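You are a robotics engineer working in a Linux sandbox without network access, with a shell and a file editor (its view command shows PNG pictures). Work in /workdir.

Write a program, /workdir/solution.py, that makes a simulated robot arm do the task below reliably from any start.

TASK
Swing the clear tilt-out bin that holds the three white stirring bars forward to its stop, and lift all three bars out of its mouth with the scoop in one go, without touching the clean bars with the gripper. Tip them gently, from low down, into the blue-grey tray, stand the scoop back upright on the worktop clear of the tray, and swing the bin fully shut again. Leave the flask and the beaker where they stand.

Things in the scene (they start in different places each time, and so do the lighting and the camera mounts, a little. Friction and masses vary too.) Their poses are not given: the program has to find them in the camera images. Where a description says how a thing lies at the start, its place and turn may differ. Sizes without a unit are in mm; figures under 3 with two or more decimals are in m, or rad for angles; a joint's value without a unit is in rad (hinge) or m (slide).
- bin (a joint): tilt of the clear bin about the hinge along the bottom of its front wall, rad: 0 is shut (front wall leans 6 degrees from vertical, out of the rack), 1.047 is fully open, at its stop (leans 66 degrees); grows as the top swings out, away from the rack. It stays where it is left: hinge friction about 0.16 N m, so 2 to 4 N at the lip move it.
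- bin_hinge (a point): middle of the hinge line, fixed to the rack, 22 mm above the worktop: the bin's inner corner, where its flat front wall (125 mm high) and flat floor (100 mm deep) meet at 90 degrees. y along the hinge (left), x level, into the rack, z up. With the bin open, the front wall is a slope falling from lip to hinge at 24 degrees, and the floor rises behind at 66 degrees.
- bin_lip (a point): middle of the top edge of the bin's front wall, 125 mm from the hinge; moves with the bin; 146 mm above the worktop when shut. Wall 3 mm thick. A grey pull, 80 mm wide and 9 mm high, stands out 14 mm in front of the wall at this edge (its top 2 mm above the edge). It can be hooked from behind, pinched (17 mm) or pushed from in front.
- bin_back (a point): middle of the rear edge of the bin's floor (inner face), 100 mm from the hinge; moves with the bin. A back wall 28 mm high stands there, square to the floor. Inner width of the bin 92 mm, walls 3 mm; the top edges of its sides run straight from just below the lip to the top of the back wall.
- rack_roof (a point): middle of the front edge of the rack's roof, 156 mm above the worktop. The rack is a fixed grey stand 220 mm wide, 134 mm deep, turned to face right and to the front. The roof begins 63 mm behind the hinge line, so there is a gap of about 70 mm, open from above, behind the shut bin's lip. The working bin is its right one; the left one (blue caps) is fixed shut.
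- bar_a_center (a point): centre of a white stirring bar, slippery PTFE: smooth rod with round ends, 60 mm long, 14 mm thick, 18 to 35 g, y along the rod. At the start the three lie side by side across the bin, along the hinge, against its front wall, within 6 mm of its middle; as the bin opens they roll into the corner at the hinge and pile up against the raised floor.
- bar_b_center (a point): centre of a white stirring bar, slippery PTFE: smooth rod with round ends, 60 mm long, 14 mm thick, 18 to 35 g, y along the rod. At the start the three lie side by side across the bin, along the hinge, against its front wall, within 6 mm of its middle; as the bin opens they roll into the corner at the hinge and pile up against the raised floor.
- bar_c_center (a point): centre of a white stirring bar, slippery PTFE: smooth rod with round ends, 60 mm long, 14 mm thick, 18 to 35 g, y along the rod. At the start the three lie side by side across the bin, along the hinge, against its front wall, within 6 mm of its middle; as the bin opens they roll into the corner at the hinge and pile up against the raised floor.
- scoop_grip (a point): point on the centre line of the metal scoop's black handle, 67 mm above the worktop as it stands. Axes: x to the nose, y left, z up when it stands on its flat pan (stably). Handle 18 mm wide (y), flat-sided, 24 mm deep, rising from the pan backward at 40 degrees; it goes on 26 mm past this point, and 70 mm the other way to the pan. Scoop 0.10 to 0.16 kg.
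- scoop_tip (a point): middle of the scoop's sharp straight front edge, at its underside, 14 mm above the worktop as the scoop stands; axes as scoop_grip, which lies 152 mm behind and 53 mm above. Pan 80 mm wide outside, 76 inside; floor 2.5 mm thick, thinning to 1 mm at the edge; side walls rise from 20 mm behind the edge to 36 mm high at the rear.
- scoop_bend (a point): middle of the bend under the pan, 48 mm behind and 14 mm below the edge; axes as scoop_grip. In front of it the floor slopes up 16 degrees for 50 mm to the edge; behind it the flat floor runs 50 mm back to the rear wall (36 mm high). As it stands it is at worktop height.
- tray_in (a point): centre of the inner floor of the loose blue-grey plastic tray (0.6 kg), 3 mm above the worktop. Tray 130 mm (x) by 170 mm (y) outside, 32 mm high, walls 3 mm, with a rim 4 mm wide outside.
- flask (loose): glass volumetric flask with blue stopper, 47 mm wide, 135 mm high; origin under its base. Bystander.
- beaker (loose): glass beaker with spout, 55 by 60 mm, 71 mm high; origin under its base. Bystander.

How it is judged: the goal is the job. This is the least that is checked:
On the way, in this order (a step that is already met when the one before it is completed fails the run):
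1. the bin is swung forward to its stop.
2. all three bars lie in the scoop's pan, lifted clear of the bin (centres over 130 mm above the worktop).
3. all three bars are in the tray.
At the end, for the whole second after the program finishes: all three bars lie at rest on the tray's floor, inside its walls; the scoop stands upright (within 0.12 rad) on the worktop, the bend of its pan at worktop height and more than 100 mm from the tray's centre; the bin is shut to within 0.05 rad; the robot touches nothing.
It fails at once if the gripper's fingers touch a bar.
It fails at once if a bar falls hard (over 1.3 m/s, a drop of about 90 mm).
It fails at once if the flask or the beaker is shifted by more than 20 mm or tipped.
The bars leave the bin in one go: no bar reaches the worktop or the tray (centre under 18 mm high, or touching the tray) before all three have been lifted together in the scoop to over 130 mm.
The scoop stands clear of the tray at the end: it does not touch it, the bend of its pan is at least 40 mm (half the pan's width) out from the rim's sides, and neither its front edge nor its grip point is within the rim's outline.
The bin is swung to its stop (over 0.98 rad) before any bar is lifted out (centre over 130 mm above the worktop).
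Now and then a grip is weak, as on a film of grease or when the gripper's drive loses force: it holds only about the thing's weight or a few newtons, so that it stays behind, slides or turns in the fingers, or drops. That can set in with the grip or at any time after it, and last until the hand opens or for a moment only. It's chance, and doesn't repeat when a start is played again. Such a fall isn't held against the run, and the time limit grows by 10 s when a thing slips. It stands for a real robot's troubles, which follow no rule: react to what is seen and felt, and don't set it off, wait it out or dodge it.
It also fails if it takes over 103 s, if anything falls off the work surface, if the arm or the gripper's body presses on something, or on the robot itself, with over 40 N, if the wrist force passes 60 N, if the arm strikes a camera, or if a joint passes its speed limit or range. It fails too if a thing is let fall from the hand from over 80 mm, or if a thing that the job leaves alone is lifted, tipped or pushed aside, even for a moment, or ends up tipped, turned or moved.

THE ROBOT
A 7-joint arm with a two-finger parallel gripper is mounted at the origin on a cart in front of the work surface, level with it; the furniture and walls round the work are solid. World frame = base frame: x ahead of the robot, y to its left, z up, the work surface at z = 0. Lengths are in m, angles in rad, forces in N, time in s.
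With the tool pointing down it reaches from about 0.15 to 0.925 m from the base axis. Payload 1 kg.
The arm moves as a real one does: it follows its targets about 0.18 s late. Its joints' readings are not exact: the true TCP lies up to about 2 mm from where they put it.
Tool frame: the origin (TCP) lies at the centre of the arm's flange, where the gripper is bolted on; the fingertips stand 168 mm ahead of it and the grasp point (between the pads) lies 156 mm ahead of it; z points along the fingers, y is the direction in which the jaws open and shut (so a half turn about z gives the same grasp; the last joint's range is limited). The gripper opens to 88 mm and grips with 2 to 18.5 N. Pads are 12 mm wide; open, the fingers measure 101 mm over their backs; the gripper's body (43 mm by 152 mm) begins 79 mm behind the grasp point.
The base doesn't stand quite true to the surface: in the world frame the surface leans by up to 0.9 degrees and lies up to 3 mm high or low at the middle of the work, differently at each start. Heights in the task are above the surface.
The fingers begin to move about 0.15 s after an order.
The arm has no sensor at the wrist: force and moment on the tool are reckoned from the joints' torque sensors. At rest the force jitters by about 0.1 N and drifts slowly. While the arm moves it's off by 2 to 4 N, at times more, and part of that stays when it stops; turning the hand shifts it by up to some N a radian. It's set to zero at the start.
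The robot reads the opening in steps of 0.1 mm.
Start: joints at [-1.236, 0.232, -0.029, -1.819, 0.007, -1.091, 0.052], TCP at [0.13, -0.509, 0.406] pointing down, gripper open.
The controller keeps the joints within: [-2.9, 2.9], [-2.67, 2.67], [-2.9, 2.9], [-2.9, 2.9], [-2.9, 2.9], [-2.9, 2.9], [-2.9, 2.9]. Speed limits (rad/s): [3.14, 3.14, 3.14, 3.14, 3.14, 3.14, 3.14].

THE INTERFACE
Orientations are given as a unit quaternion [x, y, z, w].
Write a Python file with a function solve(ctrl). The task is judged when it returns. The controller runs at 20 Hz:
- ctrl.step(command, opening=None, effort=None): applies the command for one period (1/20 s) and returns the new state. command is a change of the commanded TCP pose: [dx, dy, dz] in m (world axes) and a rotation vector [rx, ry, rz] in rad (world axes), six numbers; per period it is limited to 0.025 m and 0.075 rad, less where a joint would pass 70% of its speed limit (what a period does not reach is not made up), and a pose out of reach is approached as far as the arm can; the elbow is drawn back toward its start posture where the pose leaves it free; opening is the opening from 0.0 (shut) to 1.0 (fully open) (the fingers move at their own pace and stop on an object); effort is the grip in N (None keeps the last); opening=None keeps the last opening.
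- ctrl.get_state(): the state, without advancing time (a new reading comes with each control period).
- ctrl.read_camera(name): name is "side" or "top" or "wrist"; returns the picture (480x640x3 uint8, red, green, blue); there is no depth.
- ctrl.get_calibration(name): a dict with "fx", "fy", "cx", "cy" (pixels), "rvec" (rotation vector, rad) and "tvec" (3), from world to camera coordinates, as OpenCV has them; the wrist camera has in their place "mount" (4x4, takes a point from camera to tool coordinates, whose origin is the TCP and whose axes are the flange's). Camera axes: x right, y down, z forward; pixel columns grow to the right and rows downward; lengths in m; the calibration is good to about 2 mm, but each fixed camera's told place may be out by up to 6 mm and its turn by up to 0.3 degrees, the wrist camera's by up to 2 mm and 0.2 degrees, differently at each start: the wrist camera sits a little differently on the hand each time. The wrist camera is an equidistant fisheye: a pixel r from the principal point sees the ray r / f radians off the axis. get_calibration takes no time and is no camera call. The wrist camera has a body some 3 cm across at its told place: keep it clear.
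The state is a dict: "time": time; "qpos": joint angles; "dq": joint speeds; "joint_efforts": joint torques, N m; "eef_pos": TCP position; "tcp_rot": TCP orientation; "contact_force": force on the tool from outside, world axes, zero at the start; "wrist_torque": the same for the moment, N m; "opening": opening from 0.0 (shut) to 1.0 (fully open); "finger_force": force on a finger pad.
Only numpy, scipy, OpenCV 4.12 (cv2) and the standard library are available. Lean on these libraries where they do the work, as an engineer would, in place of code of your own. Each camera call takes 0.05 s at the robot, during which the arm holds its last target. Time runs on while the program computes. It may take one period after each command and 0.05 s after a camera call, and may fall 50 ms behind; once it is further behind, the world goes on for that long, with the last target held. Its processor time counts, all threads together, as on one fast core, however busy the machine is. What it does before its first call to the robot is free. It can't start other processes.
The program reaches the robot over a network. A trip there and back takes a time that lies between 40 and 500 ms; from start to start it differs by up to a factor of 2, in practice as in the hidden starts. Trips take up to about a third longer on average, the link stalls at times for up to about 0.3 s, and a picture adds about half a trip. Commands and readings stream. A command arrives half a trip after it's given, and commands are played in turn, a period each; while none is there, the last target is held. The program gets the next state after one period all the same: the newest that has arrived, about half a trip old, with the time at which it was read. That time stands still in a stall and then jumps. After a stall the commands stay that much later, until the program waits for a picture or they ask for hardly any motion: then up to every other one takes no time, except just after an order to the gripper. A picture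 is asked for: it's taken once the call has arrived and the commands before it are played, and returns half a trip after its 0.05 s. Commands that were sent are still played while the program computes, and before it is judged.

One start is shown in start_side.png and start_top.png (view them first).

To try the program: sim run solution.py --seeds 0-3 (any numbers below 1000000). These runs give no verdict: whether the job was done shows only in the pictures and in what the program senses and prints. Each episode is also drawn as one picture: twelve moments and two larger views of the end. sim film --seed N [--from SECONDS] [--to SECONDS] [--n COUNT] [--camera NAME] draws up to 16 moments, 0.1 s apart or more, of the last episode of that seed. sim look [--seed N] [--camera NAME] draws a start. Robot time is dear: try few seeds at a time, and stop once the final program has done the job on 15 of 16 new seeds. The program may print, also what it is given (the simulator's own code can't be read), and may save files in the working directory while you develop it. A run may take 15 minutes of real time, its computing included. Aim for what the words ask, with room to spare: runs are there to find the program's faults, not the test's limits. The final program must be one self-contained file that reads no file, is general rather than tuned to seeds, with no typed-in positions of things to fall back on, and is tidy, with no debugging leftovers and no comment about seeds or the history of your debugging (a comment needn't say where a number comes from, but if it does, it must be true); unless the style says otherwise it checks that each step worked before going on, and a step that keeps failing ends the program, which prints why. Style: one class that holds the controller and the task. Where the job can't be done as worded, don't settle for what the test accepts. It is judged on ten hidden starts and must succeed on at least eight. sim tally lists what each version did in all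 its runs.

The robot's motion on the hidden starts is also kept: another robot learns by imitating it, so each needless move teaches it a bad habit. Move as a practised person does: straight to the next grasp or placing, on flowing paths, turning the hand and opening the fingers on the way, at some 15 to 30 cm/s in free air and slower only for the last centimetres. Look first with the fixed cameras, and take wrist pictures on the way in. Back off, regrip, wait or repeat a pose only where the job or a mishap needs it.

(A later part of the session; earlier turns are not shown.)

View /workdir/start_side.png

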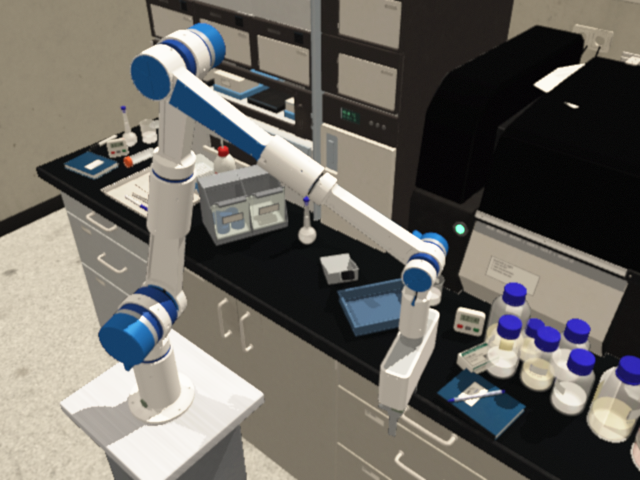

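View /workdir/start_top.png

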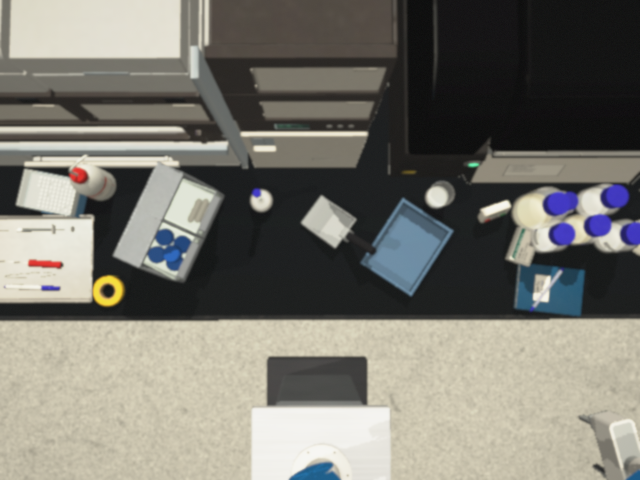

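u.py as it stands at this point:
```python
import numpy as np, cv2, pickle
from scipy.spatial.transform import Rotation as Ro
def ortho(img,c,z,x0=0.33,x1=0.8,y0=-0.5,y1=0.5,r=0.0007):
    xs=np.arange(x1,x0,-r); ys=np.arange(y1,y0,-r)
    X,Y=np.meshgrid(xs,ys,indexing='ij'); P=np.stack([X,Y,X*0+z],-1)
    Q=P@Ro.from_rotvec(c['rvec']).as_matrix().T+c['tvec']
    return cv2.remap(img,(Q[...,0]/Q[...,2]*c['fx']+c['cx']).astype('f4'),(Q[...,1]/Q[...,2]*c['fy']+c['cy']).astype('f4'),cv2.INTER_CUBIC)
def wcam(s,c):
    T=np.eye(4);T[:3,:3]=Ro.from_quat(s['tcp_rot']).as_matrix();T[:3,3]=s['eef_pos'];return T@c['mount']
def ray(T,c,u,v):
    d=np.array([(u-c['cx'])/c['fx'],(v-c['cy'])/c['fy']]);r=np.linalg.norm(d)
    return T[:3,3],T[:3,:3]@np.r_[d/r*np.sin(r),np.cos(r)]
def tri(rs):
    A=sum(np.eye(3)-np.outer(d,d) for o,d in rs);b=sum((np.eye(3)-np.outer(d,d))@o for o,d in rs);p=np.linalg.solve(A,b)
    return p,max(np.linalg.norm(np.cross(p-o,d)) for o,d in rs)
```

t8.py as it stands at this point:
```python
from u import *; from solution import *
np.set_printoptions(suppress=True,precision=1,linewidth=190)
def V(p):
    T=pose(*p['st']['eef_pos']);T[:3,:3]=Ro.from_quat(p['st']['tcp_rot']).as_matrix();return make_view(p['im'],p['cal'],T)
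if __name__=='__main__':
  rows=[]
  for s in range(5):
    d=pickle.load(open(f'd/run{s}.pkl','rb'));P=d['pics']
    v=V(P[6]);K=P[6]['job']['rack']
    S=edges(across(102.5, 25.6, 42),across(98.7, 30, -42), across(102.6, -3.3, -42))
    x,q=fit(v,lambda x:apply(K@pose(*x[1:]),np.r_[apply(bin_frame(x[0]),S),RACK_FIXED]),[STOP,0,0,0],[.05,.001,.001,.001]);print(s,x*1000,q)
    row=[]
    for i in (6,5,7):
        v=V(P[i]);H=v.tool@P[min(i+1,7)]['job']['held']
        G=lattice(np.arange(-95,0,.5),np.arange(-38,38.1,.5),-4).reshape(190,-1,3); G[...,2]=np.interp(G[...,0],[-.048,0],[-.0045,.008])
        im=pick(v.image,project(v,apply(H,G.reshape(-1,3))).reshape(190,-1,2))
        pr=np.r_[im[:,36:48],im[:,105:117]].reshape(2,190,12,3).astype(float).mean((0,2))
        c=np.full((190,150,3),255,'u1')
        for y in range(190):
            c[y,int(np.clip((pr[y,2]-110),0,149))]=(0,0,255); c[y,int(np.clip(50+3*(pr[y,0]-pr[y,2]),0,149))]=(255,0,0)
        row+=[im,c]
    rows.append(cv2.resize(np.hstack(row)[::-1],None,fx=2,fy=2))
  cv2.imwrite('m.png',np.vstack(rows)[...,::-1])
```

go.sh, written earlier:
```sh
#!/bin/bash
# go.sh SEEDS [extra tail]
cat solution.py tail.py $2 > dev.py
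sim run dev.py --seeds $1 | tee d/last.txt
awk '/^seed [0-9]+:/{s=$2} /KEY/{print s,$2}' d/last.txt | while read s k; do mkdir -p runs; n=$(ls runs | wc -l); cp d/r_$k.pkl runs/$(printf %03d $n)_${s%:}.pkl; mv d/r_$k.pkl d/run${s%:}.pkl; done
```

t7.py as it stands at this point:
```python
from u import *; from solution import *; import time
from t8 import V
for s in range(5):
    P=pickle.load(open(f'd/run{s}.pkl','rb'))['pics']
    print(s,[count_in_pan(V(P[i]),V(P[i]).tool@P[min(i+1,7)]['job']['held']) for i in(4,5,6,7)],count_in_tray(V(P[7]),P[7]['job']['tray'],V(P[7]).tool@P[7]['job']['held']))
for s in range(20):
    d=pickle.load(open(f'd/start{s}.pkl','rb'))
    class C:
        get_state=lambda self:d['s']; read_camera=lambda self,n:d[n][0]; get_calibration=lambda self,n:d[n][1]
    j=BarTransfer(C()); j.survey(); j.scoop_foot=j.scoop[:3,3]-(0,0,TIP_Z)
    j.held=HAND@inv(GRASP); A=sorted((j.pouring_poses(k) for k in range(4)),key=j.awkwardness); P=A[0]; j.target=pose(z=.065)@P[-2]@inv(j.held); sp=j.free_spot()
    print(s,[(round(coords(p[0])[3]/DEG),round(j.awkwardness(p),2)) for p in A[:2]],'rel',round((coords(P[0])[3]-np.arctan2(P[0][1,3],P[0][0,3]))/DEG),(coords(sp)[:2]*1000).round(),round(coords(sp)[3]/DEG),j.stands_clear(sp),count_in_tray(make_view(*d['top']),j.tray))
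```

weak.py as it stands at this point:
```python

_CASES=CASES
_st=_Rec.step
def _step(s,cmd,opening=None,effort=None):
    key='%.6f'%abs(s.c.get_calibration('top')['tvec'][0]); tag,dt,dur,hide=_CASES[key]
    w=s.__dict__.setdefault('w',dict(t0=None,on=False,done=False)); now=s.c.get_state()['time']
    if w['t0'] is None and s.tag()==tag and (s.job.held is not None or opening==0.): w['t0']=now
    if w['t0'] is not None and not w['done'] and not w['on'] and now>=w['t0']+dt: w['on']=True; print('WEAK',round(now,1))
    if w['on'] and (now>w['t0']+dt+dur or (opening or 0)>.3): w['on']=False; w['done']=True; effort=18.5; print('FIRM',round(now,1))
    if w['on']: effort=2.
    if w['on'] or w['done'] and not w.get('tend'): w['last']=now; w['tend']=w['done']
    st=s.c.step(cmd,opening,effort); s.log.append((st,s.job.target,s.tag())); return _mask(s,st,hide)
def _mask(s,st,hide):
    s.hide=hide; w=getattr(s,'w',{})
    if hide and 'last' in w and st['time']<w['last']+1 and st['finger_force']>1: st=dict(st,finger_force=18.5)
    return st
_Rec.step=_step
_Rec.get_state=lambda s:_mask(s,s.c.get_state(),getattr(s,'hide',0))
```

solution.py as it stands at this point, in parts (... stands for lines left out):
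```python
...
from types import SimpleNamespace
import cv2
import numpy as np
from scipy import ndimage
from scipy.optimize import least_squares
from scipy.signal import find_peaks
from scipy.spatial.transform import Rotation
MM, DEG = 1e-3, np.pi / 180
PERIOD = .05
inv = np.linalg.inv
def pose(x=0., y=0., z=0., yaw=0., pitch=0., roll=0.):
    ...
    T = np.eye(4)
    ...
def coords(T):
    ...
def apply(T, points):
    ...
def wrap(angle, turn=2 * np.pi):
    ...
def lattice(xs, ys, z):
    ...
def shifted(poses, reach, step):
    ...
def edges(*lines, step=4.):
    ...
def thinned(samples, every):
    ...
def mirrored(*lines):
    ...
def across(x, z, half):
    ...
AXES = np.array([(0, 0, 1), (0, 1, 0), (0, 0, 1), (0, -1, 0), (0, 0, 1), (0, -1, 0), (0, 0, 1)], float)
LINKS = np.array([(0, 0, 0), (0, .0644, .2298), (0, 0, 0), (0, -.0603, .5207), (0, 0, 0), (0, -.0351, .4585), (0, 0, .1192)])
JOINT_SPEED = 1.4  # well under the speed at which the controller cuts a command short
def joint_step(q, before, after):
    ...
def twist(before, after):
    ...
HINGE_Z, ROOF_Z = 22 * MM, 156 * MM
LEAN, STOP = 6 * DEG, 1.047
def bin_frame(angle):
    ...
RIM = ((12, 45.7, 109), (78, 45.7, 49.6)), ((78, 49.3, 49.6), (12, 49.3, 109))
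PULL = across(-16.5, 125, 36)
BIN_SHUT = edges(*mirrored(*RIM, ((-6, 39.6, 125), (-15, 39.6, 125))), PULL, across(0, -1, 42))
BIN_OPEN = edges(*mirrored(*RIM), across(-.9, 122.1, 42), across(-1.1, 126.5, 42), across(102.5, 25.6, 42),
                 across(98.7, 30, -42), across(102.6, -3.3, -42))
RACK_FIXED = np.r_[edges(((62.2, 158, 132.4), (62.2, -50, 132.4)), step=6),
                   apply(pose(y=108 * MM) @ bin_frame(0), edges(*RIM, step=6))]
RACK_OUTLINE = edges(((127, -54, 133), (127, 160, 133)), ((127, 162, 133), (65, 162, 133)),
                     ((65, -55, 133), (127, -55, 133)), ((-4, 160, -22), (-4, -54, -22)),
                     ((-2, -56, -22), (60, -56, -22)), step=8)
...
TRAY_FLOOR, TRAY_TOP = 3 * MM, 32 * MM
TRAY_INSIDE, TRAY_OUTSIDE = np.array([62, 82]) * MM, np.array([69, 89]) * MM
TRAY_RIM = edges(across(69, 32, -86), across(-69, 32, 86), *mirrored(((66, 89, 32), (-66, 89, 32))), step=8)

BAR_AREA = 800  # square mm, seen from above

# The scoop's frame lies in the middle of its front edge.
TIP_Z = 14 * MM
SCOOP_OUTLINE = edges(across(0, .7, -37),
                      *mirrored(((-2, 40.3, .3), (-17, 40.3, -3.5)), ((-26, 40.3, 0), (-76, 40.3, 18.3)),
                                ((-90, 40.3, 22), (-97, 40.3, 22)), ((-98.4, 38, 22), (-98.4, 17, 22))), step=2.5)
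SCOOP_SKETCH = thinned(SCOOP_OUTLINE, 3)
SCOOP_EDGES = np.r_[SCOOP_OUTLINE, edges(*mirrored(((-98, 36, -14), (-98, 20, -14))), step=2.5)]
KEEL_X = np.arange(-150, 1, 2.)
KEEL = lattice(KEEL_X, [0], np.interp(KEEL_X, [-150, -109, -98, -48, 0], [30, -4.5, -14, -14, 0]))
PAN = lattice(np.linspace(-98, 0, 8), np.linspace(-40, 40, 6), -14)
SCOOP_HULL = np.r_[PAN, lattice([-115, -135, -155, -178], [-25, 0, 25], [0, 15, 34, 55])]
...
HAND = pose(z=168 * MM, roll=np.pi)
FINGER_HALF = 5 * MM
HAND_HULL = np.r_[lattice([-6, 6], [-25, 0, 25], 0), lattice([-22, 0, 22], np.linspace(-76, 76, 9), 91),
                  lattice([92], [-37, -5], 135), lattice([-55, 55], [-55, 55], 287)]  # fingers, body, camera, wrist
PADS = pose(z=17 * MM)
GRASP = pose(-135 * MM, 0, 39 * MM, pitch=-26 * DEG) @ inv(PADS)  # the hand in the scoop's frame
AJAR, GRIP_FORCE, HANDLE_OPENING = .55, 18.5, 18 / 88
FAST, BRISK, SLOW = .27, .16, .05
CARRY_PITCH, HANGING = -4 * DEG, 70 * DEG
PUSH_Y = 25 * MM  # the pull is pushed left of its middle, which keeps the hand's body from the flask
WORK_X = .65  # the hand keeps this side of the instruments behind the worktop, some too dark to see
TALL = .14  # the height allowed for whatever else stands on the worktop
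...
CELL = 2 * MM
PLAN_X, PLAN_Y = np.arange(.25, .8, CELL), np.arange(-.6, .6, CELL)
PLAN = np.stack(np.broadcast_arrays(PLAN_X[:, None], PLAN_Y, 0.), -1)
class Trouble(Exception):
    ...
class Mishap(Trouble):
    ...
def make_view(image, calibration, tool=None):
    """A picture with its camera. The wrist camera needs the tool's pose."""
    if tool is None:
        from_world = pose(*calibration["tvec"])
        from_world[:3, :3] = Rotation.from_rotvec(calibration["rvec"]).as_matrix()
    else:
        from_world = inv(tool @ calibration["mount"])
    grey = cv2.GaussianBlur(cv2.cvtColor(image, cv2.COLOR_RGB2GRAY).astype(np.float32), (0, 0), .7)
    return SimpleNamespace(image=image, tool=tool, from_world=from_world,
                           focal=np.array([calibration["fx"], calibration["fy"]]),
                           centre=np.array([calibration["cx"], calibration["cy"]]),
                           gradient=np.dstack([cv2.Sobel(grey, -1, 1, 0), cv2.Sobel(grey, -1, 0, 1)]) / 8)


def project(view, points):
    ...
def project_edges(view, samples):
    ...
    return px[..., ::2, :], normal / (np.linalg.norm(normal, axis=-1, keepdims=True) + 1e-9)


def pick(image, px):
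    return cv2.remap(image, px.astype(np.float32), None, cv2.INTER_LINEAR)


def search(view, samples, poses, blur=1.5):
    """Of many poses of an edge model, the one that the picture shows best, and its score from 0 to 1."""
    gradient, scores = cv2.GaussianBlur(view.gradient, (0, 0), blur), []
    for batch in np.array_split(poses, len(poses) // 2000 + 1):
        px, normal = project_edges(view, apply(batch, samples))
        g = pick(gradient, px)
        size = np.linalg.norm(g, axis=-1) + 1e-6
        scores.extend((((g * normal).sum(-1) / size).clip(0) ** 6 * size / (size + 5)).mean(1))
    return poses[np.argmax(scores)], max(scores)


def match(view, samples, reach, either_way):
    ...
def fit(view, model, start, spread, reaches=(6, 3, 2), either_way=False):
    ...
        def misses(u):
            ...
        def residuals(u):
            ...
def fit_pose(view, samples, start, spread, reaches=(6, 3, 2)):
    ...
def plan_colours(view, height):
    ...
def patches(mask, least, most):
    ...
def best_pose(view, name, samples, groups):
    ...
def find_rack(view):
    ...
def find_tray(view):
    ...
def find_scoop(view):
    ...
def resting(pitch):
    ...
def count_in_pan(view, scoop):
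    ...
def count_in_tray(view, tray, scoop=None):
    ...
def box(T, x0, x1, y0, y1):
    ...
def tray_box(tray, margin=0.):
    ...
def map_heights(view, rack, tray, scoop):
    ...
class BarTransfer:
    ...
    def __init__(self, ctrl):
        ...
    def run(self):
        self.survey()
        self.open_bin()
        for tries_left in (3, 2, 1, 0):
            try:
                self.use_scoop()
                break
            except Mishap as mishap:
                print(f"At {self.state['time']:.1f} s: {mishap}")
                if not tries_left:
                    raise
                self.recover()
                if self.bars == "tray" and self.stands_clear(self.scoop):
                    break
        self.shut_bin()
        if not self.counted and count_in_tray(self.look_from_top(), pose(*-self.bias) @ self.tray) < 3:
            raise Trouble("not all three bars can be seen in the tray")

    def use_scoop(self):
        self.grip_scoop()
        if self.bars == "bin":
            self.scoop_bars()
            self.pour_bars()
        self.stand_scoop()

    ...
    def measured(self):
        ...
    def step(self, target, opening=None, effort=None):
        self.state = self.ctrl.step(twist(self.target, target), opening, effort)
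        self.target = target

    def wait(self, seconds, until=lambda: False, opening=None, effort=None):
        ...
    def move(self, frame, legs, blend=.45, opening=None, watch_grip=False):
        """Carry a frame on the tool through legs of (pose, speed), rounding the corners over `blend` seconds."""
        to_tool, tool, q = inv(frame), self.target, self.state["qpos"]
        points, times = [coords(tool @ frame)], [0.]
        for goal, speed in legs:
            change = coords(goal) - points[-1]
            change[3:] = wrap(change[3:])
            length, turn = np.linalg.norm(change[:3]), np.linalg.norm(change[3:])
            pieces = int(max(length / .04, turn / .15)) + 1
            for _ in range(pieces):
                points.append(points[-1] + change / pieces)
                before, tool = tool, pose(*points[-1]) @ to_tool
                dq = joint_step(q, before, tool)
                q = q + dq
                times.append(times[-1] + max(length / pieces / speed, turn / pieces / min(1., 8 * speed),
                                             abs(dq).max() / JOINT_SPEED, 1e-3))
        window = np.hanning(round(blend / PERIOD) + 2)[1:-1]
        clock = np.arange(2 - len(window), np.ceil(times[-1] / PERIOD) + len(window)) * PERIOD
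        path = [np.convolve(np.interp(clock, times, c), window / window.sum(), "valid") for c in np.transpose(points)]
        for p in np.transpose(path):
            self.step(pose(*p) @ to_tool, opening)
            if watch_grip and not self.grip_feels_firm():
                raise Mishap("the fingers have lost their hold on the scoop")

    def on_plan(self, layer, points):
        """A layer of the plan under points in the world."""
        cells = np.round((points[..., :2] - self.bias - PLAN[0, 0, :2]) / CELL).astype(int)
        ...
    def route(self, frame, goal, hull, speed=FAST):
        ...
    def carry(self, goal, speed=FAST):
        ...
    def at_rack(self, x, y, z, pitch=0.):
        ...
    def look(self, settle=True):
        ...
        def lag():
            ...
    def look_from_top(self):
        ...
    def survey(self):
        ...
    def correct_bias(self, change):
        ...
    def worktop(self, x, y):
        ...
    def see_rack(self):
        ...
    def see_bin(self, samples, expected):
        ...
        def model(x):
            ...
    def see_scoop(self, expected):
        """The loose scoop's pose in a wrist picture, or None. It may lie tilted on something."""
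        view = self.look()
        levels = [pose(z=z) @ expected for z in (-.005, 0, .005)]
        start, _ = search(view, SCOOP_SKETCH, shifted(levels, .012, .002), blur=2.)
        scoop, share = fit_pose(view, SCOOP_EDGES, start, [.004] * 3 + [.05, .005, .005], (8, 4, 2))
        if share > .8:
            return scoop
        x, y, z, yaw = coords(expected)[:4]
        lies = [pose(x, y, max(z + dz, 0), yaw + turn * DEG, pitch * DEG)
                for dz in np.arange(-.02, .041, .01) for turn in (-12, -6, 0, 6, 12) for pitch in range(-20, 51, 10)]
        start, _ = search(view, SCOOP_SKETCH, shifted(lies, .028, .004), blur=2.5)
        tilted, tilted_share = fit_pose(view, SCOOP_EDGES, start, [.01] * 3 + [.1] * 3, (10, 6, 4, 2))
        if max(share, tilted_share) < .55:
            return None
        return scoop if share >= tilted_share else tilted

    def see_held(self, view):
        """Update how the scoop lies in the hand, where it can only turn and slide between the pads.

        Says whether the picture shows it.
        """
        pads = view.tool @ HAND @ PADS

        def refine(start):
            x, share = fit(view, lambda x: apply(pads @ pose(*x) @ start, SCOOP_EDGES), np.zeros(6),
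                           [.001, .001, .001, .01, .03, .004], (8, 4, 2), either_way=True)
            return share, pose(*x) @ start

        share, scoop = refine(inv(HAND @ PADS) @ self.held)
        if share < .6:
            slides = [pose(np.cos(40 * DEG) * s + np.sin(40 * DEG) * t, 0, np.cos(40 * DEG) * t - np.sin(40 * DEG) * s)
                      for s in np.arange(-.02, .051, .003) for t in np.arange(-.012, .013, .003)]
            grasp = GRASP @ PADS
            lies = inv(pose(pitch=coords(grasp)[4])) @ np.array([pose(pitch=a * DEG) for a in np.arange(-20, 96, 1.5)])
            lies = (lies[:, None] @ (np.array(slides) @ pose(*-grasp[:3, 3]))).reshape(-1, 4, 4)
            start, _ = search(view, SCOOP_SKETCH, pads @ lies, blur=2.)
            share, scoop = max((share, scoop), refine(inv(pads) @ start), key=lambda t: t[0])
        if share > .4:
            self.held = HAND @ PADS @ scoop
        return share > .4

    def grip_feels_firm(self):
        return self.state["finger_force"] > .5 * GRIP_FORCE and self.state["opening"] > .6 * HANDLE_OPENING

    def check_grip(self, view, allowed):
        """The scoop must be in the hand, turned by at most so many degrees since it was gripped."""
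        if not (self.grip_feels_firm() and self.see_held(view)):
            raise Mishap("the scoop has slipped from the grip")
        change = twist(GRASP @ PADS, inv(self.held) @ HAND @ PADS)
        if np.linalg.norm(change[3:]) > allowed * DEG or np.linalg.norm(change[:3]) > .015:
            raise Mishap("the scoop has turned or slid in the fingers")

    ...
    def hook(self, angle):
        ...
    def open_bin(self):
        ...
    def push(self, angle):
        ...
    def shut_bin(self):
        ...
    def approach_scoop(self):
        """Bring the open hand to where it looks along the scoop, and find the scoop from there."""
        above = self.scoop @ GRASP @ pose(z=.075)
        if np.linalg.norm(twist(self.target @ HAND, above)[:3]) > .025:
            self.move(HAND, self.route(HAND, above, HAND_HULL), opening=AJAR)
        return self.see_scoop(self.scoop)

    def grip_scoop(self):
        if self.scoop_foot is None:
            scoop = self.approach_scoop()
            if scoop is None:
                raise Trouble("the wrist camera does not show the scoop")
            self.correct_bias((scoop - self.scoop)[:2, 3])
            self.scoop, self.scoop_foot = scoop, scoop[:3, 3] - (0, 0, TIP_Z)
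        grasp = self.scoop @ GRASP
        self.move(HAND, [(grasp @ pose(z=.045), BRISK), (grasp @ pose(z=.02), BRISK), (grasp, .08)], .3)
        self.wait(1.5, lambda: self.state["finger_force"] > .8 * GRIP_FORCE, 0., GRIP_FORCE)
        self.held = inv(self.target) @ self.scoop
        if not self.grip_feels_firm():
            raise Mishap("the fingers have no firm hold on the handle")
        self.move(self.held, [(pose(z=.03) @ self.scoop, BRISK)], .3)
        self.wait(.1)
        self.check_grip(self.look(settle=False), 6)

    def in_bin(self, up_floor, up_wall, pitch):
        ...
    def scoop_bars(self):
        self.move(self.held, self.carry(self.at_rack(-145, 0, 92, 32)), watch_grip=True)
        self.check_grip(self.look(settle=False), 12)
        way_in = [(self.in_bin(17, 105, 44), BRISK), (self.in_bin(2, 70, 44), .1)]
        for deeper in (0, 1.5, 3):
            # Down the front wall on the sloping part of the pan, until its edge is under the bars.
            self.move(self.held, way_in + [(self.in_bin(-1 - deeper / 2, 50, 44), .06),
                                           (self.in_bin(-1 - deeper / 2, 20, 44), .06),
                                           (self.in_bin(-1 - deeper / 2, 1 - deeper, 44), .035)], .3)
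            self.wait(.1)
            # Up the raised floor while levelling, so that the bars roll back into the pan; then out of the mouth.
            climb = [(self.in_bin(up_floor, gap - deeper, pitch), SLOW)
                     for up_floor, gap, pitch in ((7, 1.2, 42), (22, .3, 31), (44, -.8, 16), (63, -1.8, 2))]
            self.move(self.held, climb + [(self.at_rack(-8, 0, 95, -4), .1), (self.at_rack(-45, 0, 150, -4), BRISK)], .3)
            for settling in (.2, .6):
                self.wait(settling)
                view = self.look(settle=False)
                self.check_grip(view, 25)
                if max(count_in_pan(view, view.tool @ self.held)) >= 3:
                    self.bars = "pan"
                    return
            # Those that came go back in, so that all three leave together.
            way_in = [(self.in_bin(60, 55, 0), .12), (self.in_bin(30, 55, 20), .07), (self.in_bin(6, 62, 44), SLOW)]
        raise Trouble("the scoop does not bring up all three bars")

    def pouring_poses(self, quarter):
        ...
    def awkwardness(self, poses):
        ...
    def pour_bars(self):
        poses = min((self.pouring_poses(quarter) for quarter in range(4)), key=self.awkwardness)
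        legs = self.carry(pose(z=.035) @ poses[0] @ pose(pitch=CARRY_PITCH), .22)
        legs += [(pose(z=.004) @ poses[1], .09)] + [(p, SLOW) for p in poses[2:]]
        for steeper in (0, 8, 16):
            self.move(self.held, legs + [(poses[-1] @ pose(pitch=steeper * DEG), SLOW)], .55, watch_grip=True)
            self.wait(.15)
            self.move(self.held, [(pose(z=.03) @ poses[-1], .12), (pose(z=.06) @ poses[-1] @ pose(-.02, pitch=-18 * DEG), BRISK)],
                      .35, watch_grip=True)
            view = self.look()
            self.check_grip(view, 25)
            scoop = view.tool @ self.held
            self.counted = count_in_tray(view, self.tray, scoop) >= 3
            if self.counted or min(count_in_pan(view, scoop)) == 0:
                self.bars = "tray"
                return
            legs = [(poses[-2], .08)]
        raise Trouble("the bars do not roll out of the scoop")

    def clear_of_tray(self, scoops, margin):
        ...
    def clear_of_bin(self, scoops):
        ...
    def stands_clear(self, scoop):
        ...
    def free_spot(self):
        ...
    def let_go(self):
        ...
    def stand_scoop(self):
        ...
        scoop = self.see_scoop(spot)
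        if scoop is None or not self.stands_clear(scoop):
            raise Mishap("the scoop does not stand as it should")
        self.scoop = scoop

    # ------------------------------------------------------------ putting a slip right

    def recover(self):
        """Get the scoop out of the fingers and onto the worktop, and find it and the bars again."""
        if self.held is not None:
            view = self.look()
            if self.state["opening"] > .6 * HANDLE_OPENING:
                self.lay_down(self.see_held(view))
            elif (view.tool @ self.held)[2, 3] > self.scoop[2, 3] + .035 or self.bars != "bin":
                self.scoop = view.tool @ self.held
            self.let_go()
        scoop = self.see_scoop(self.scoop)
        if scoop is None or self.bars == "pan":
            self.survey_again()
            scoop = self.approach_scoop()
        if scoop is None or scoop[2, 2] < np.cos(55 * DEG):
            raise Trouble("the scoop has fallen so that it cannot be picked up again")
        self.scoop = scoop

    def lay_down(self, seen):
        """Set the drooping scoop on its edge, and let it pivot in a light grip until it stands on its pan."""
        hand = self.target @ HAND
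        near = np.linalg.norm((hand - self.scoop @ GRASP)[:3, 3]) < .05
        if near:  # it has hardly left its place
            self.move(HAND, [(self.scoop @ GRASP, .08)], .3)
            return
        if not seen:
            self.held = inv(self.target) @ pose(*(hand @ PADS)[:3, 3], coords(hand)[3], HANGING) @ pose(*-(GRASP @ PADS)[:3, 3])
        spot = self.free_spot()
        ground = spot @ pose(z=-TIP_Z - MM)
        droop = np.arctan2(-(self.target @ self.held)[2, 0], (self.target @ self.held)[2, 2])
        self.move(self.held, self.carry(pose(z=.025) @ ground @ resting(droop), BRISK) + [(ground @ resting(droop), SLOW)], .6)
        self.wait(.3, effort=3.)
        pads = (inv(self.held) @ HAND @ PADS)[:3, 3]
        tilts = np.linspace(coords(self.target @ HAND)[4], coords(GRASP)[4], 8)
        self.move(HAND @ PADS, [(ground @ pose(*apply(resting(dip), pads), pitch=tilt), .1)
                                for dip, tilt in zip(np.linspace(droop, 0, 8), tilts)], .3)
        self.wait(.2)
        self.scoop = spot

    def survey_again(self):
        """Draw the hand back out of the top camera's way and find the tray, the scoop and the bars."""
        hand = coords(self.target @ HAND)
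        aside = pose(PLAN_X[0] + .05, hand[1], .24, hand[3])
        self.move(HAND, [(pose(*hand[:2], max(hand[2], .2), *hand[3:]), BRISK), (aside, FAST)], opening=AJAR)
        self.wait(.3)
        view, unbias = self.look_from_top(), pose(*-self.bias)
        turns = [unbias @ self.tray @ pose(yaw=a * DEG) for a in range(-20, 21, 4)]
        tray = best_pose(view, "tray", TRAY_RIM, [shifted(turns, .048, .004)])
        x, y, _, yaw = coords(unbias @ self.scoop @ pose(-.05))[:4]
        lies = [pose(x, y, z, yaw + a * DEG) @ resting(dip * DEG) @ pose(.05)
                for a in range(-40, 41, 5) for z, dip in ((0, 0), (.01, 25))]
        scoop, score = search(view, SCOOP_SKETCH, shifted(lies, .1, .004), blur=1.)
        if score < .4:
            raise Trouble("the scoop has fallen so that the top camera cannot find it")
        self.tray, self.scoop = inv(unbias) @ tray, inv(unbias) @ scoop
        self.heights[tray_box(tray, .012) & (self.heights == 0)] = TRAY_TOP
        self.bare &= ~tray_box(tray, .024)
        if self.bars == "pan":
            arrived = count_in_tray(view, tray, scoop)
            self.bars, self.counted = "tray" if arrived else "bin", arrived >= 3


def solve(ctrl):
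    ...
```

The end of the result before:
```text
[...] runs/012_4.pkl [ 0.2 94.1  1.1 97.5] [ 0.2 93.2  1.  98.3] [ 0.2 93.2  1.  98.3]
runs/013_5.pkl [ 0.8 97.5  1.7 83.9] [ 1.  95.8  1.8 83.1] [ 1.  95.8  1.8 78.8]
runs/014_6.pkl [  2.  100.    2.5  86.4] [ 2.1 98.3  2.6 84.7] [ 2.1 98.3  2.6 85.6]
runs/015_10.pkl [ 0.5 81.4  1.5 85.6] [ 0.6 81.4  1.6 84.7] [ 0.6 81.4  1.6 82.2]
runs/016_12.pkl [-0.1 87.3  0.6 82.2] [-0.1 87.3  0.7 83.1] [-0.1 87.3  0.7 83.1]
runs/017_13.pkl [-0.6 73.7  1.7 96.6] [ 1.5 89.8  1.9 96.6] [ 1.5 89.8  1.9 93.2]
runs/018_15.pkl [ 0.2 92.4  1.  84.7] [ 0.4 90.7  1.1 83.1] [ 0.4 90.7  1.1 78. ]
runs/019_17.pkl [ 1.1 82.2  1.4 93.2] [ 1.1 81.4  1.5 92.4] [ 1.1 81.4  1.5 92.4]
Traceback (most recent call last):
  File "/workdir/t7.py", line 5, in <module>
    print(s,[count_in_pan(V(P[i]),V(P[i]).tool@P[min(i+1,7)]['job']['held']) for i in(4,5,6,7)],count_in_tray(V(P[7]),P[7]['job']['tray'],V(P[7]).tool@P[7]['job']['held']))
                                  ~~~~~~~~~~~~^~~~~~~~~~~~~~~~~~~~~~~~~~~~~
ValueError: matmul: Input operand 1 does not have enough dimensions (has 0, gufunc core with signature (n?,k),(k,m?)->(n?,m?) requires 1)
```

```bash
cd /workdir; python3 - <<'E'
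s=open('solution.py').read()
def rep(a,b):
    global s
    assert s.count(a)==1,(s.count(a),a); s=s.replace(a,b)
rep("""    grey = cv2.GaussianBlur(cv2.cvtColor(image, cv2.COLOR_RGB2GRAY).astype(np.float32), (0, 0), .7)
""","""    smooth = [cv2.GaussianBlur(image[..., k].astype(np.float32), (0, 0), .7) for k in (0, 2)]
    red, blue = ([cv2.Sobel(c, -1, 1, 0, scale=1 / 8), cv2.Sobel(c, -1, 0, 1, scale=1 / 8)] for c in smooth)
    stronger = np.where(1.5 * cv2.magnitude(*red) > cv2.magnitude(*blue), red, blue)
""")
rep("""gradient=np.dstack([cv2.Sobel(grey, -1, 1, 0), cv2.Sobel(grey, -1, 0, 1)]) / 8)""","gradient=np.dstack(stronger))")
rep('''    """A picture with its camera. The wrist camera needs the tool's pose."""''','''    """A picture with its camera and its gradient, in red or in blue. The wrist camera needs the tool's pose."""''')
rep("def search(view, samples, poses, blur=1.5):","def search(view, samples, poses, blur=1.5, either_way=False):")
rep("""        scores.extend((((g * normal).sum(-1) / size).clip(0) ** 6 * size / (size + 5)).mean(1))
""","""        aligned = (g * normal).sum(-1) / size
        scores.extend((np.where(aligned > 0, 1, .6 * either_way) * aligned ** 6 * size / (size + 5)).mean(1))
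""")
a=s.index("        def refine(start):"); b=s.index("        if share > .4:\n            self.held")
s=s[:a]+'''        def best_of(lies, spread):
            start, _ = search(view, SCOOP_SKETCH, pads @ lies, either_way=True)
            start = inv(pads) @ start
            x, share = fit(view, lambda x: apply(pads @ pose(*x) @ start, SCOOP_EDGES), np.zeros(6),
                           spread, (6, 3, 2), either_way=True)
            return share, pose(*x) @ start

        before = inv(HAND @ PADS) @ self.held
        share, scoop = best_of(np.array([pose(pitch=a) @ before for a in np.arange(-6, 8, .4) * DEG]),
                               [give, give, give, 10 * give, .02, 4 * give])
        if share < .6:
            grasp = GRASP @ PADS
            handle = pose(*grasp[:3, 3], pitch=HANDLE_SLOPE)
            slides = [pose(-along, 0, up) @ inv(handle) for along in np.arange(-.05, .021, .003) * -1
                      for up in np.arange(-.012, .013, .003)]
            turns = np.array([inv(grasp) @ handle @ pose(pitch=a) for a in np.arange(-20, 96, 1.5) * DEG])
            wide = best_of((turns[:, None] @ np.array(slides)).reshape(-1, 4, 4), [.001, .001, .001, .01, .03, .004])
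            share, scoop = max((share, scoop), wide, key=lambda t: t[0])
'''+s[b:]
rep("""            slides = [pose(-along, 0, up) @ inv(handle) for along in np.arange(-.05, .021, .003) * -1
""","""            slides = [pose(along, 0, up) @ inv(handle) for along in np.arange(-.02, .051, .003)
""")
rep("def see_held(self, view):","def see_held(self, view, give=.3 * MM):")
rep("""        Says whether the picture shows it.""","""        give is how far it is likely to have shifted. Says whether the picture shows it.""")
rep("def check_grip(self, view, allowed):","def check_grip(self, view, allowed, give=.3 * MM):")
rep("and self.see_held(view)):\n            raise","and self.see_held(view, give)):\n            raise")
rep("self.check_grip(self.look(settle=False), 6)","self.check_grip(self.look(settle=False), 8, give=MM)")
rep("TIP_Z = 14 * MM","TIP_Z, HANDLE_SLOPE = 14 * MM, 40 * DEG")
rep("""            self.check_grip(view, 25)
            scoop = view.tool @ self.held
            self.counted = count_in_tray(view, self.tray, scoop) >= 3
            if self.counted or min(count_in_pan(view, scoop)) == 0:
""","""            self.counted = count_in_tray(view, self.tray, view.tool @ self.held) == 3
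            self.check_grip(view, 25)
            if self.counted or min(count_in_pan(view, view.tool @ self.held)) == 0:
""")
open('solution.py','w').write(s)
E
sed -i 's/^for s in range(5):/for s in range(0):/' t7.py; python3 t7.py | sed 's/np.float64//g'
cat > t9.py <<'E'
from u import *; import solution as S; from solution import *; import glob,time
from t8 import V
sh=[];f0=S.fit
def f(*a,**k):
    r=f0(*a,**k);sh.append(round(float(r[1]),2));return r
S.fit=f
for n in sorted(glob.glob('runs/*'))[5:]:
    P=pickle.load(open(n,'rb'))['pics']; out=[]
    for i,p in enumerate(P):
        j=BarTransfer.__new__(BarTransfer); j.__dict__.update(p['job']); del sh[:]
        if p['cam']!='wrist': continue
        v=V(p); j.look=lambda:v
        if p['job']['held'] is not None:
            h=j.held; ok=j.see_held(v,MM if p['tag']=='grip_scoop' else .3*MM)
            out.append('H%s %.1f'%(sh,twist(GRASP@PADS,inv(j.held)@HAND@PADS)[4]/DEG))
        elif i==1: j.see_rack(); out.append('R%s'%sh)
        elif i==2 or p['tag']=='shut_bin': a,_=j.see_bin(*((BIN_OPEN,STOP) if i==2 else (BIN_SHUT,0))); out.append('B%s %.3f'%(sh,a))
        else: j.see_scoop(j.scoop); out.append('S%s'%sh)
    print(n[5:-4],*out)
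E
python3 t9.py
```

```text
0 [(23, (0.35)), (113, (1.46))] rel 48 [566.  16.] 30 True 0
1 [(84, (0.35)), (-6, (1.2))] rel 84 [ 489. -139.] 90 True 0
2 [(42, (0.6)), (-48, (2.07))] rel 34 [613. -78.] 45 True 0
3 [(-18, (0.93)), (72, (1.91))] rel 15 [565. -42.] 30 True 0
4 [(105, (0.6)), (15, (0.99))] rel 97 [602. -85.] 30 True 0
5 [(31, (0.28)), (-59, (1.74))] rel 52 [522.  44.] 45 True 0
6 [(87, (0.8)), (-3, (0.84))] rel 106 [574.  44.] 60 True 0
7 [(-8, (0.96)), (82, (1.86))] rel 13 [585. -13.] 30 True 0
8 [(96, (0.34)), (6, (1.19))] rel 84 [524. -48.] 90 True 0
9 [(15, (0.93)), (-75, (2.41))] rel 15 [ 604. -148.] 30 True 0
10 [(57, (0.25)), (-33, (1.29))] rel 80 [585.  50.] 60 True 0
11 [(58, (0.14)), (-32, (1.36))] rel 75 [563.  52.] 30 True 0
12 [(17, (0.46)), (-73, (1.94))] rel 42 [581.  68.] 30 True 0
13 [(94, (0.38)), (4, (1.18))] rel 86 [607. -83.] 60 True 0
14 [(65, (0.16)), (-25, (1.62))] rel 59 [ 518. -110.] 60 True 0
15 [(-20, (0.99)), (70, (1.84))] rel 11 [528.  41.] 45 True 0
16 [(92, (0.23)), (2, (1.28))] rel 79 [544. -56.] 60 True 0
17 [(9, (0.64)), (-81, (2.12))] rel 31 [579.  22.] 30 True 0
18 [(77, (0.65)), (-13, (0.96))] rel 99 [517.  58.] 75 True 0
19 [(16, (0.49)), (-74, (1.96))] rel 40 [550.  68.] 45 True 0
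005_3 R[0.97] B[0.69] 1.047 S[1.0] H[0.97] -0.3 H[0.97] -0.2 H[0.87] -1.9 H[0.88] -2.7 S[1.0] B[0.99] 0.004
006_7 R[0.99] B[0.71] 1.049 S[1.0] H[0.97] -0.4 H[0.97] -0.3 H[0.92] -1.3 H[0.97] -2.5 S[1.0] B[0.99] 0.001
007_9 R[0.98] B[0.76] 1.048 S[1.0] H[0.97] -0.8 H[0.97] -0.7 H[0.97] -2.5 H[1.0] -2.7 S[1.0] B[1.0] 0.000
008_11 R[0.89] B[0.77] 1.043 S[1.0] H[0.97] -0.8 H[0.97] -0.5 H[0.91] -2.1 H[0.99] -2.4 S[1.0] B[0.99] 0.002
009_0 R[0.99] B[0.74] 1.048 S[1.0] H[0.26, 0.9] -17.5 H[0.97] -19.8 S[1.0] H[0.97] -0.5 H[0.97] -0.4 H[0.88] -2.3 H[0.97] -3.3 S[1.0] B[0.99] 0.003
010_1 R[0.93] B[0.71] 1.047 S[1.0] H[0.99] -0.6 H[0.01, 0.91] -40.6 H[0.61] -37.7 S[1.0] H[0.98] -0.6 H[0.97] -0.6 H[0.86] -2.3 H[0.97] -2.7 S[1.0] B[0.99] 0.001
011_2 R[0.96] B[0.77] 1.050 S[1.0] H[0.97] -0.5 H[0.97] -0.4 H[0.38, 0.75] -49.5 H[0.75] -49.5 S[1.0] H[0.97] -0.6 H[0.97] -0.4 H[0.91] -0.6 H[1.0] -1.0 S[1.0] B[0.99] 0.002
012_4 R[0.99] B[0.71] 1.047 S[1.0] H[0.98] -0.7 H[0.97] -0.7 H[0.93] -0.8 H[0.99] -1.7 H[0.04, 0.87] -48.9 S[1.0] B[1.0] -0.000
013_5 R[0.99] B[0.76] 1.048 S[1.0] H[0.97] -0.7 H[0.97] -0.6 H[0.98] -1.5 H[0.91] -2.3 S[1.0] B[0.99] -0.000
014_6 R[0.99] B[0.71] 1.040 S[1.0] H[0.97] -1.1 H[0.97] -1.0 H[0.98] -3.1 H[0.99] -3.5 S[1.0] B[0.99] 0.001
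015_10 R[0.99] B[0.71] 1.050 S[1.0] H[0.97] -0.8 H[0.97] -0.7 H[0.82] -1.2 H[0.96] -2.2 S[1.0] B[0.99] 0.002
016_12 R[0.99] B[0.71] 1.043 S[1.0] H[0.97] -0.7 H[0.97] -0.6 H[0.87] -0.5 H[0.84] -1.3 S[1.0] B[0.99] 0.001
017_13 R[0.99] B[0.76] 1.048 S[1.0] H[0.97] -0.7 H[0.97] -0.6 H[0.88] -2.1 H[0.97] -1.9 S[1.0] B[0.99] 0.002
018_15 R[0.99] B[0.77] 1.041 S[1.0] H[0.97] -0.6 H[0.97] -0.6 H[0.91] -0.9 H[0.86] -1.5 S[1.0] B[0.99] 0.000
019_17 R[0.99] B[0.77] 1.037 S[1.0] H[0.97] -4.8 H[0.97] -4.6 H[0.8] -5.7 H[0.97] -6.0 S[1.0] B[0.99] 0.001
```

```bash
cd /workdir; python3 - <<'E'
s=open('solution.py').read()
def rep(a,b):
    global s
    assert s.count(a)==1,(s.count(a),a); s=s.replace(a,b)
rep("""                if self.bars == "tray" and self.stands_clear(self.scoop):""","""                if self.bars == "tray" and self.held is None and self.stands_clear(self.scoop):""")
rep("""        self.grip_scoop()
        if self.bars == "bin":
            self.scoop_bars()
            self.pour_bars()
""","""        if self.held is None:
            self.grip_scoop()
        if self.bars == "bin":
            self.scoop_bars()
        if self.bars == "pan":
            self.pour_bars()
""")
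rep("""        for p in np.transpose(path):
""","""        force = self.state["contact_force"]
        for p in np.transpose(path):
""")
rep("""                raise Mishap("the fingers have lost their hold on the scoop")
""","""                raise Mishap("the fingers have lost their hold on the scoop")
            if watch_grip and np.linalg.norm(self.state["contact_force"] - force) > 20:
                self.step(self.measured())
                raise Mishap("the scoop has run into something")
""")
rep('''        self.state = self.ctrl.step(twist(self.target, target), opening, effort)''','''        self.state = self.ctrl.step(twist(self.target, target), opening, effort)''')
rep("                self.step(self.measured())\n","                self.move(np.eye(4), [(pose(z=.01) @ self.measured(), FAST)], .1)\n")
rep("""        change = twist(GRASP @ PADS, inv(self.held) @ HAND @ PADS)
        if np.linalg.norm(change[3:]) > allowed * DEG or np.linalg.norm(change[:3]) > .015:
""","""        if not self.held_within(allowed):
""")
rep("""    def check_grip(self, view, allowed, give=.3 * MM):
        \"\"\"The scoop must be in the hand, turned by at most so many degrees since it was gripped.\"\"\"
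""","""    def held_within(self, allowed):
        \"\"\"Whether the scoop has turned by at most so many degrees, and hardly slid, since it was gripped.\"\"\"
        change = twist(GRASP @ PADS, inv(self.held) @ HAND @ PADS)
        return np.linalg.norm(change[3:]) < allowed * DEG and np.linalg.norm(change[:3]) < .015

    def check_grip(self, view, allowed, give=.3 * MM):
""")
a=s.index("    def recover(self):"); b=s.index("    def lay_down(")
s=s[:a]+'''    def recover(self):
        """Go on if the grip is good again. Otherwise put the scoop down, and find it and the bars anew."""
        loaded = False
        if self.held is not None:
            view = self.look()
            in_fingers = self.state["opening"] > .6 * HANDLE_OPENING
            seen = in_fingers and self.see_held(view)
            loaded = seen and self.held_within(25) and min(count_in_pan(view, view.tool @ self.held)) >= 3
            if loaded:
                self.bars = "pan"
            if seen and self.grip_feels_firm() and self.held_within(25 if loaded else 8):
                return
            at_place = np.linalg.norm((self.target @ HAND - self.scoop @ GRASP)[:3, 3]) < .05
            if in_fingers and at_place:
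                self.move(HAND, [(self.scoop @ GRASP, .08)], .3)
            elif in_fingers:
                self.lay_down(seen)
            elif not at_place:
                self.scoop = view.tool @ self.held  # it has fallen from about here
            self.let_go()
        spilt = self.bars == "pan" and not loaded
        scoop = None if spilt else self.see_scoop(self.scoop)
        if scoop is None:
            self.survey_again(spilt)
            scoop = self.approach_scoop()
        if scoop is None or scoop[2, 2] < np.cos(55 * DEG):
            raise Trouble("the scoop has fallen so that it cannot be picked up again")
        self.scoop = scoop

'''+s[b:]
rep("""        near = np.linalg.norm((hand - self.scoop @ GRASP)[:3, 3]) < .05
        if near:  # it has hardly left its place
            self.move(HAND, [(self.scoop @ GRASP, .08)], .3)
            return
""","")
rep("def survey_again(self):","def survey_again(self, spilt):")
rep("""        if self.bars == "pan":
            arrived""","""        if spilt:
            arrived""")
rep("""        lies = [pose(x, y, max(z + dz, 0), yaw + turn * DEG, pitch * DEG)
                for dz in np.arange(-.02, .041, .01) for""","""        lies = [pose(x, y, height, yaw + turn * DEG, pitch * DEG)
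                for height in np.arange(0, .061, .01) for""")
rep("        x, y, z, yaw = coords(expected)[:4]","        x, y, _, yaw = coords(expected)[:4]")
open('solution.py','w').write(s)
w=open('weak.py').read()
w=w.replace("    if w['on']: effort=2.\n","    if w['on']: effort=2.\n    if hide==2 and w['on']: opening=.35\n    if hide==2 and w['done'] and not w.get('tend'): opening=0.\n").replace("if hide and 'last'","if hide==1 and 'last'")
open('weak.py','w').write(w)
E
grep -B30 KEY d/last.txt >/dev/null; python3 - <<'E'
import pickle
for s in (5,6,10,12): print(s,'%.6f'%abs(pickle.load(open(f'/workdir/d/start{s}.pkl','rb'))['top'][1]['tvec'][0]))
E
K(){ python3 -c "import pickle;print('%.6f'%abs(pickle.load(open('d/start$1.pkl','rb'))['top'][1]['tvec'][0]))"; }
sed "s/=CASES/={'$(K 5)':('scoop_bars',.3,.3,2),'$(K 6)':('pour_bars',.8,.03,0),'$(K 10)':('pour_bars',3.,99,0),'$(K 8)':('none',0,0,0)}/" weak.py > w1.py; ./go.sh 5,6,8,10 w1.py | sed 's/array//g; s/  */ /g' | grep -v -e KEY -e printed
```

```text
5 0.020197
6 0.009736
10 0.006603
12 0.006009
seed 5: ran (46.05 s, 1.41 s of it while the program computed)
 peaks (forces smoothed over 0.04 s; joint_speed as a share of its limit): {'wrist_N': 12.3, 'joint_speed': 0.46}
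 8.3 see_bin (1.048, ([-0.1, -0.8, 0.3]), 0.75)
 10.3 see_scoop (([-4.4, -4.3, 1.8]), ([30.7, -0.2, 0.1]), 1.0)
 12.4 see_held (True, ([-0.5, 1.3, 1.4]), ([ 0.2, -0.6, -0.4]), 0.97, [0, 0])
 WEAK 12.8
 At 12.9 s: the fingers have lost their hold on the scoop
 FIRM 13.1
 15.2 see_scoop False
 19.8 see_scoop (([-1.8, 0.8, 2.2]), ([19.9, -0.1, 0.1]), 1.0)
 22.0 see_held (True, ([-0.6, 1.3, 1.5]), ([ 0.2, -0.8, -0.6]), 0.97, [0, 0])
 23.8 see_held (True, ([-0.7, 1.3, 1.6]), ([ 0.2, -0.7, -0.7]), 0.97, [0, 0])
 29.9 see_held (True, ([-0.7, 1.9, 1.7]), ([ 0.1, -1.9, -0.3]), 0.98, [3, 3])
 36.1 see_held (True, ([-0.9, 1.9, 1.8]), ([ 0.1, -2.3, -0.2]), 0.92, [2, 0])
 36.1 pour_bars True
 40.3 see_scoop (([ 0.3, -0.6, 0.8]), ([44.8, -0.3, 0.1]), 1.0)
 44.7 see_bin (0.001, ([-0.3, -0.2, 0.5]), 0.99)
 DONE
 q6max -0.24 q7min -2.07 q3max 0.50
seed 6: ran (67.02 s, 1.48 s of it while the program computed)
 peaks (forces smoothed over 0.04 s; joint_speed as a share of its limit): {'wrist_N': 7.02, 'joint_speed': 0.41}
 8.7 see_bin (1.047, ([-0.7, -1. , -0. ]), 0.71)
 10.9 see_scoop (([-5.7, -2.5, 6. ]), ([43.2, 0.2, 0. ]), 1.0)
 At 13.2 s: the scoop has slipped from the grip
 15.6 see_scoop (([-2. , -1.6, 0.9]), ([44.1, 0.3, 0.1]), 1.0)
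 18.1 see_held (True, ([-1.4, 1.3, 1.7]), ([ 0.4, -1. , -0.9]), 0.97, [0, 0])
 19.6 see_held (True, ([-1.6, 1.3, 1.8]), ([ 0.4, -0.9, -1. ]), 0.97, [0, 0])
 25.9 see_held (True, ([-1.5, 2.2, 1.9]), ([ 0.2, -3.2, -0.4]), 0.97, [3, 3])
 WEAK 26.7
 FIRM 26.8
 At 27.0 s: the fingers have lost their hold on the scoop
 27.8 see_held (True, ([-1.6, 1.7, 5.5]), ([ -0.1, -17.5, 0.1]), 1.0, [3, 2])
 37.1 see_scoop (([1.9, 1.2, 6.5]), ([60.1, 0.2, 0.1]), 1.0)
 39.3 see_held (True, ([-0.4, 1.4, 1.3]), ([ 0.2, -1.2, -0.3]), 0.97, [3, 3])
 40.9 see_held (True, ([-0.7, 1.8, 1.3]), ([ 0.1, -3.5, -0.2]), 0.97, [0, 0])
 47.2 see_held (True, ([-0.6, 1.8, 1.4]), ([ 0.1, -3.7, -0.1]), 0.92, [0, 0])
 48.2 see_held (True, ([-0.6, 1.8, 1.4]), ([ 0.1, -3.7, -0.1]), 0.88, [0, 0])
 55.9 see_held (True, ([-0.6, 1.8, 1.5]), ([ 0.1, -3.6, -0.1]), 0.87, [0, 0])
 56.8 see_held (True, ([-0.6, 1.7, 1.5]), ([ 0.1, -3.6, -0. ]), 0.89, [0, 0])
 64.5 see_held (True, ([-0.9, 0.7, 7.7]), ([ 0. , -13. , 0.1]), 0.7, [0, 0])
 65.6 see_held (True, ([-0.9, 0.4, 7.7]), ([ 0. , -13.1, 0. ]), 0.78, [0, 0])
 Stopped: the scoop does not bring up all three bars
 q6max -0.51 q7min -2.03 q3max 0.50
seed 8: ran (41.38 s, 0.17 s of it while the program computed)
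 peaks (forces smoothed over 0.04 s; joint_speed as a share of its limit): {'wrist_N': 12.08, 'joint_speed': 0.36}
 8.7 see_bin (1.048, ([-0.8, 0.2, 0.1]), 0.7)
 11.7 see_scoop (([-3. , -4.4, 2.9]), ([36.9, 0.2, -0.1]), 1.0)
 At 13.8 s: the scoop has slipped from the grip
 15.9 see_scoop (([-1.4, -1.6, 0.7]), ([36.7, 0.4, -0. ]), 1.0)
 18.4 see_held (True, ([-0.5, 0.4, 1.3]), ([ 0.2, -0.6, -0.3]), 0.97, [0, 0])
 20.5 see_held (True, ([-0.7, 0.3, 1.5]), ([ 0.2, -0.5, -0.3]), 0.97, [0, 0])
 26.8 see_held (True, ([-1.4, 0.7, 1.6]), ([ 0.1, -9.1, -0.2]), 0.9, [4, 4])
 31.8 see_held (True, ([-1.6, 0.7, 1.7]), ([ 0.1, -9.5, -0.1]), 0.88, [0, 0])
 31.8 pour_bars True
 35.1 see_scoop (([0.6, 0.2, 1.6]), ([60.1, 0.1, -0. ]), 1.0)
 40.0 see_bin (0.0, ([ 0.4, -1.6, 0.1]), 0.99)
 DONE
 q6max -0.40 q7min -2.36 q3max 0.51
seed 10: ran (41.52 s, 0.95 s of it while the program computed)
 peaks (forces smoothed over 0.04 s; joint_speed as a share of its limit): {'wrist_N': 12.38, 'joint_speed': 0.43}
 8.7 see_bin (1.049, ([-0.6, 0.7, -0.2]), 0.71)
 10.5 see_scoop (([-3.8, -1.9, 3.1]), ([56.8, 0.1, 0.1]), 1.0)
 12.7 see_held (True, ([ 0.4, -0.2, 1.2]), ([-0.1, -0.7, 0.3]), 0.97, [0, 0])
 14.4 see_held (True, ([ 0.3, -0.3, 1.3]), ([-0.1, -0.7, 0.3]), 0.97, [0, 0])
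 20.4 see_held (True, ([-2.4, 0. , 3.2]), ([ 0.1, -17.7, -0.1]), 0.86, [1, 1])
 21.4 see_held (True, ([-2.5, -0.1, 3.2]), ([ 0. , -17.9, -0.1]), 0.88, [1, 0])
 29.1 see_held (True, ([12. , -0.3, 6.1]), ([ 0.1, -5. , -0.1]), 0.47, [4, 2])
 WEAK 32.2
 At 32.4 s: the fingers have lost their hold on the scoop
 33.0 see_held (True, ([ 9. , -0.3, 8.9]), ([ 0.1, -4. , -0.2]), 0.69, [0, 0])
 FIRM 37.3
 Stopped: the top camera does not show the tray
 q6max -0.44 q7min -2.30 q3max 0.49
seed 5 drawn, picture: /workdir/pics/film_47_5.png
seed 6 drawn, picture: /workdir/pics/film_47_6.png
seed 8 drawn, picture: /workdir/pics/film_47_8.png
seed 10 drawn, picture: /workdir/pics/film_47_10.png
4 run
```

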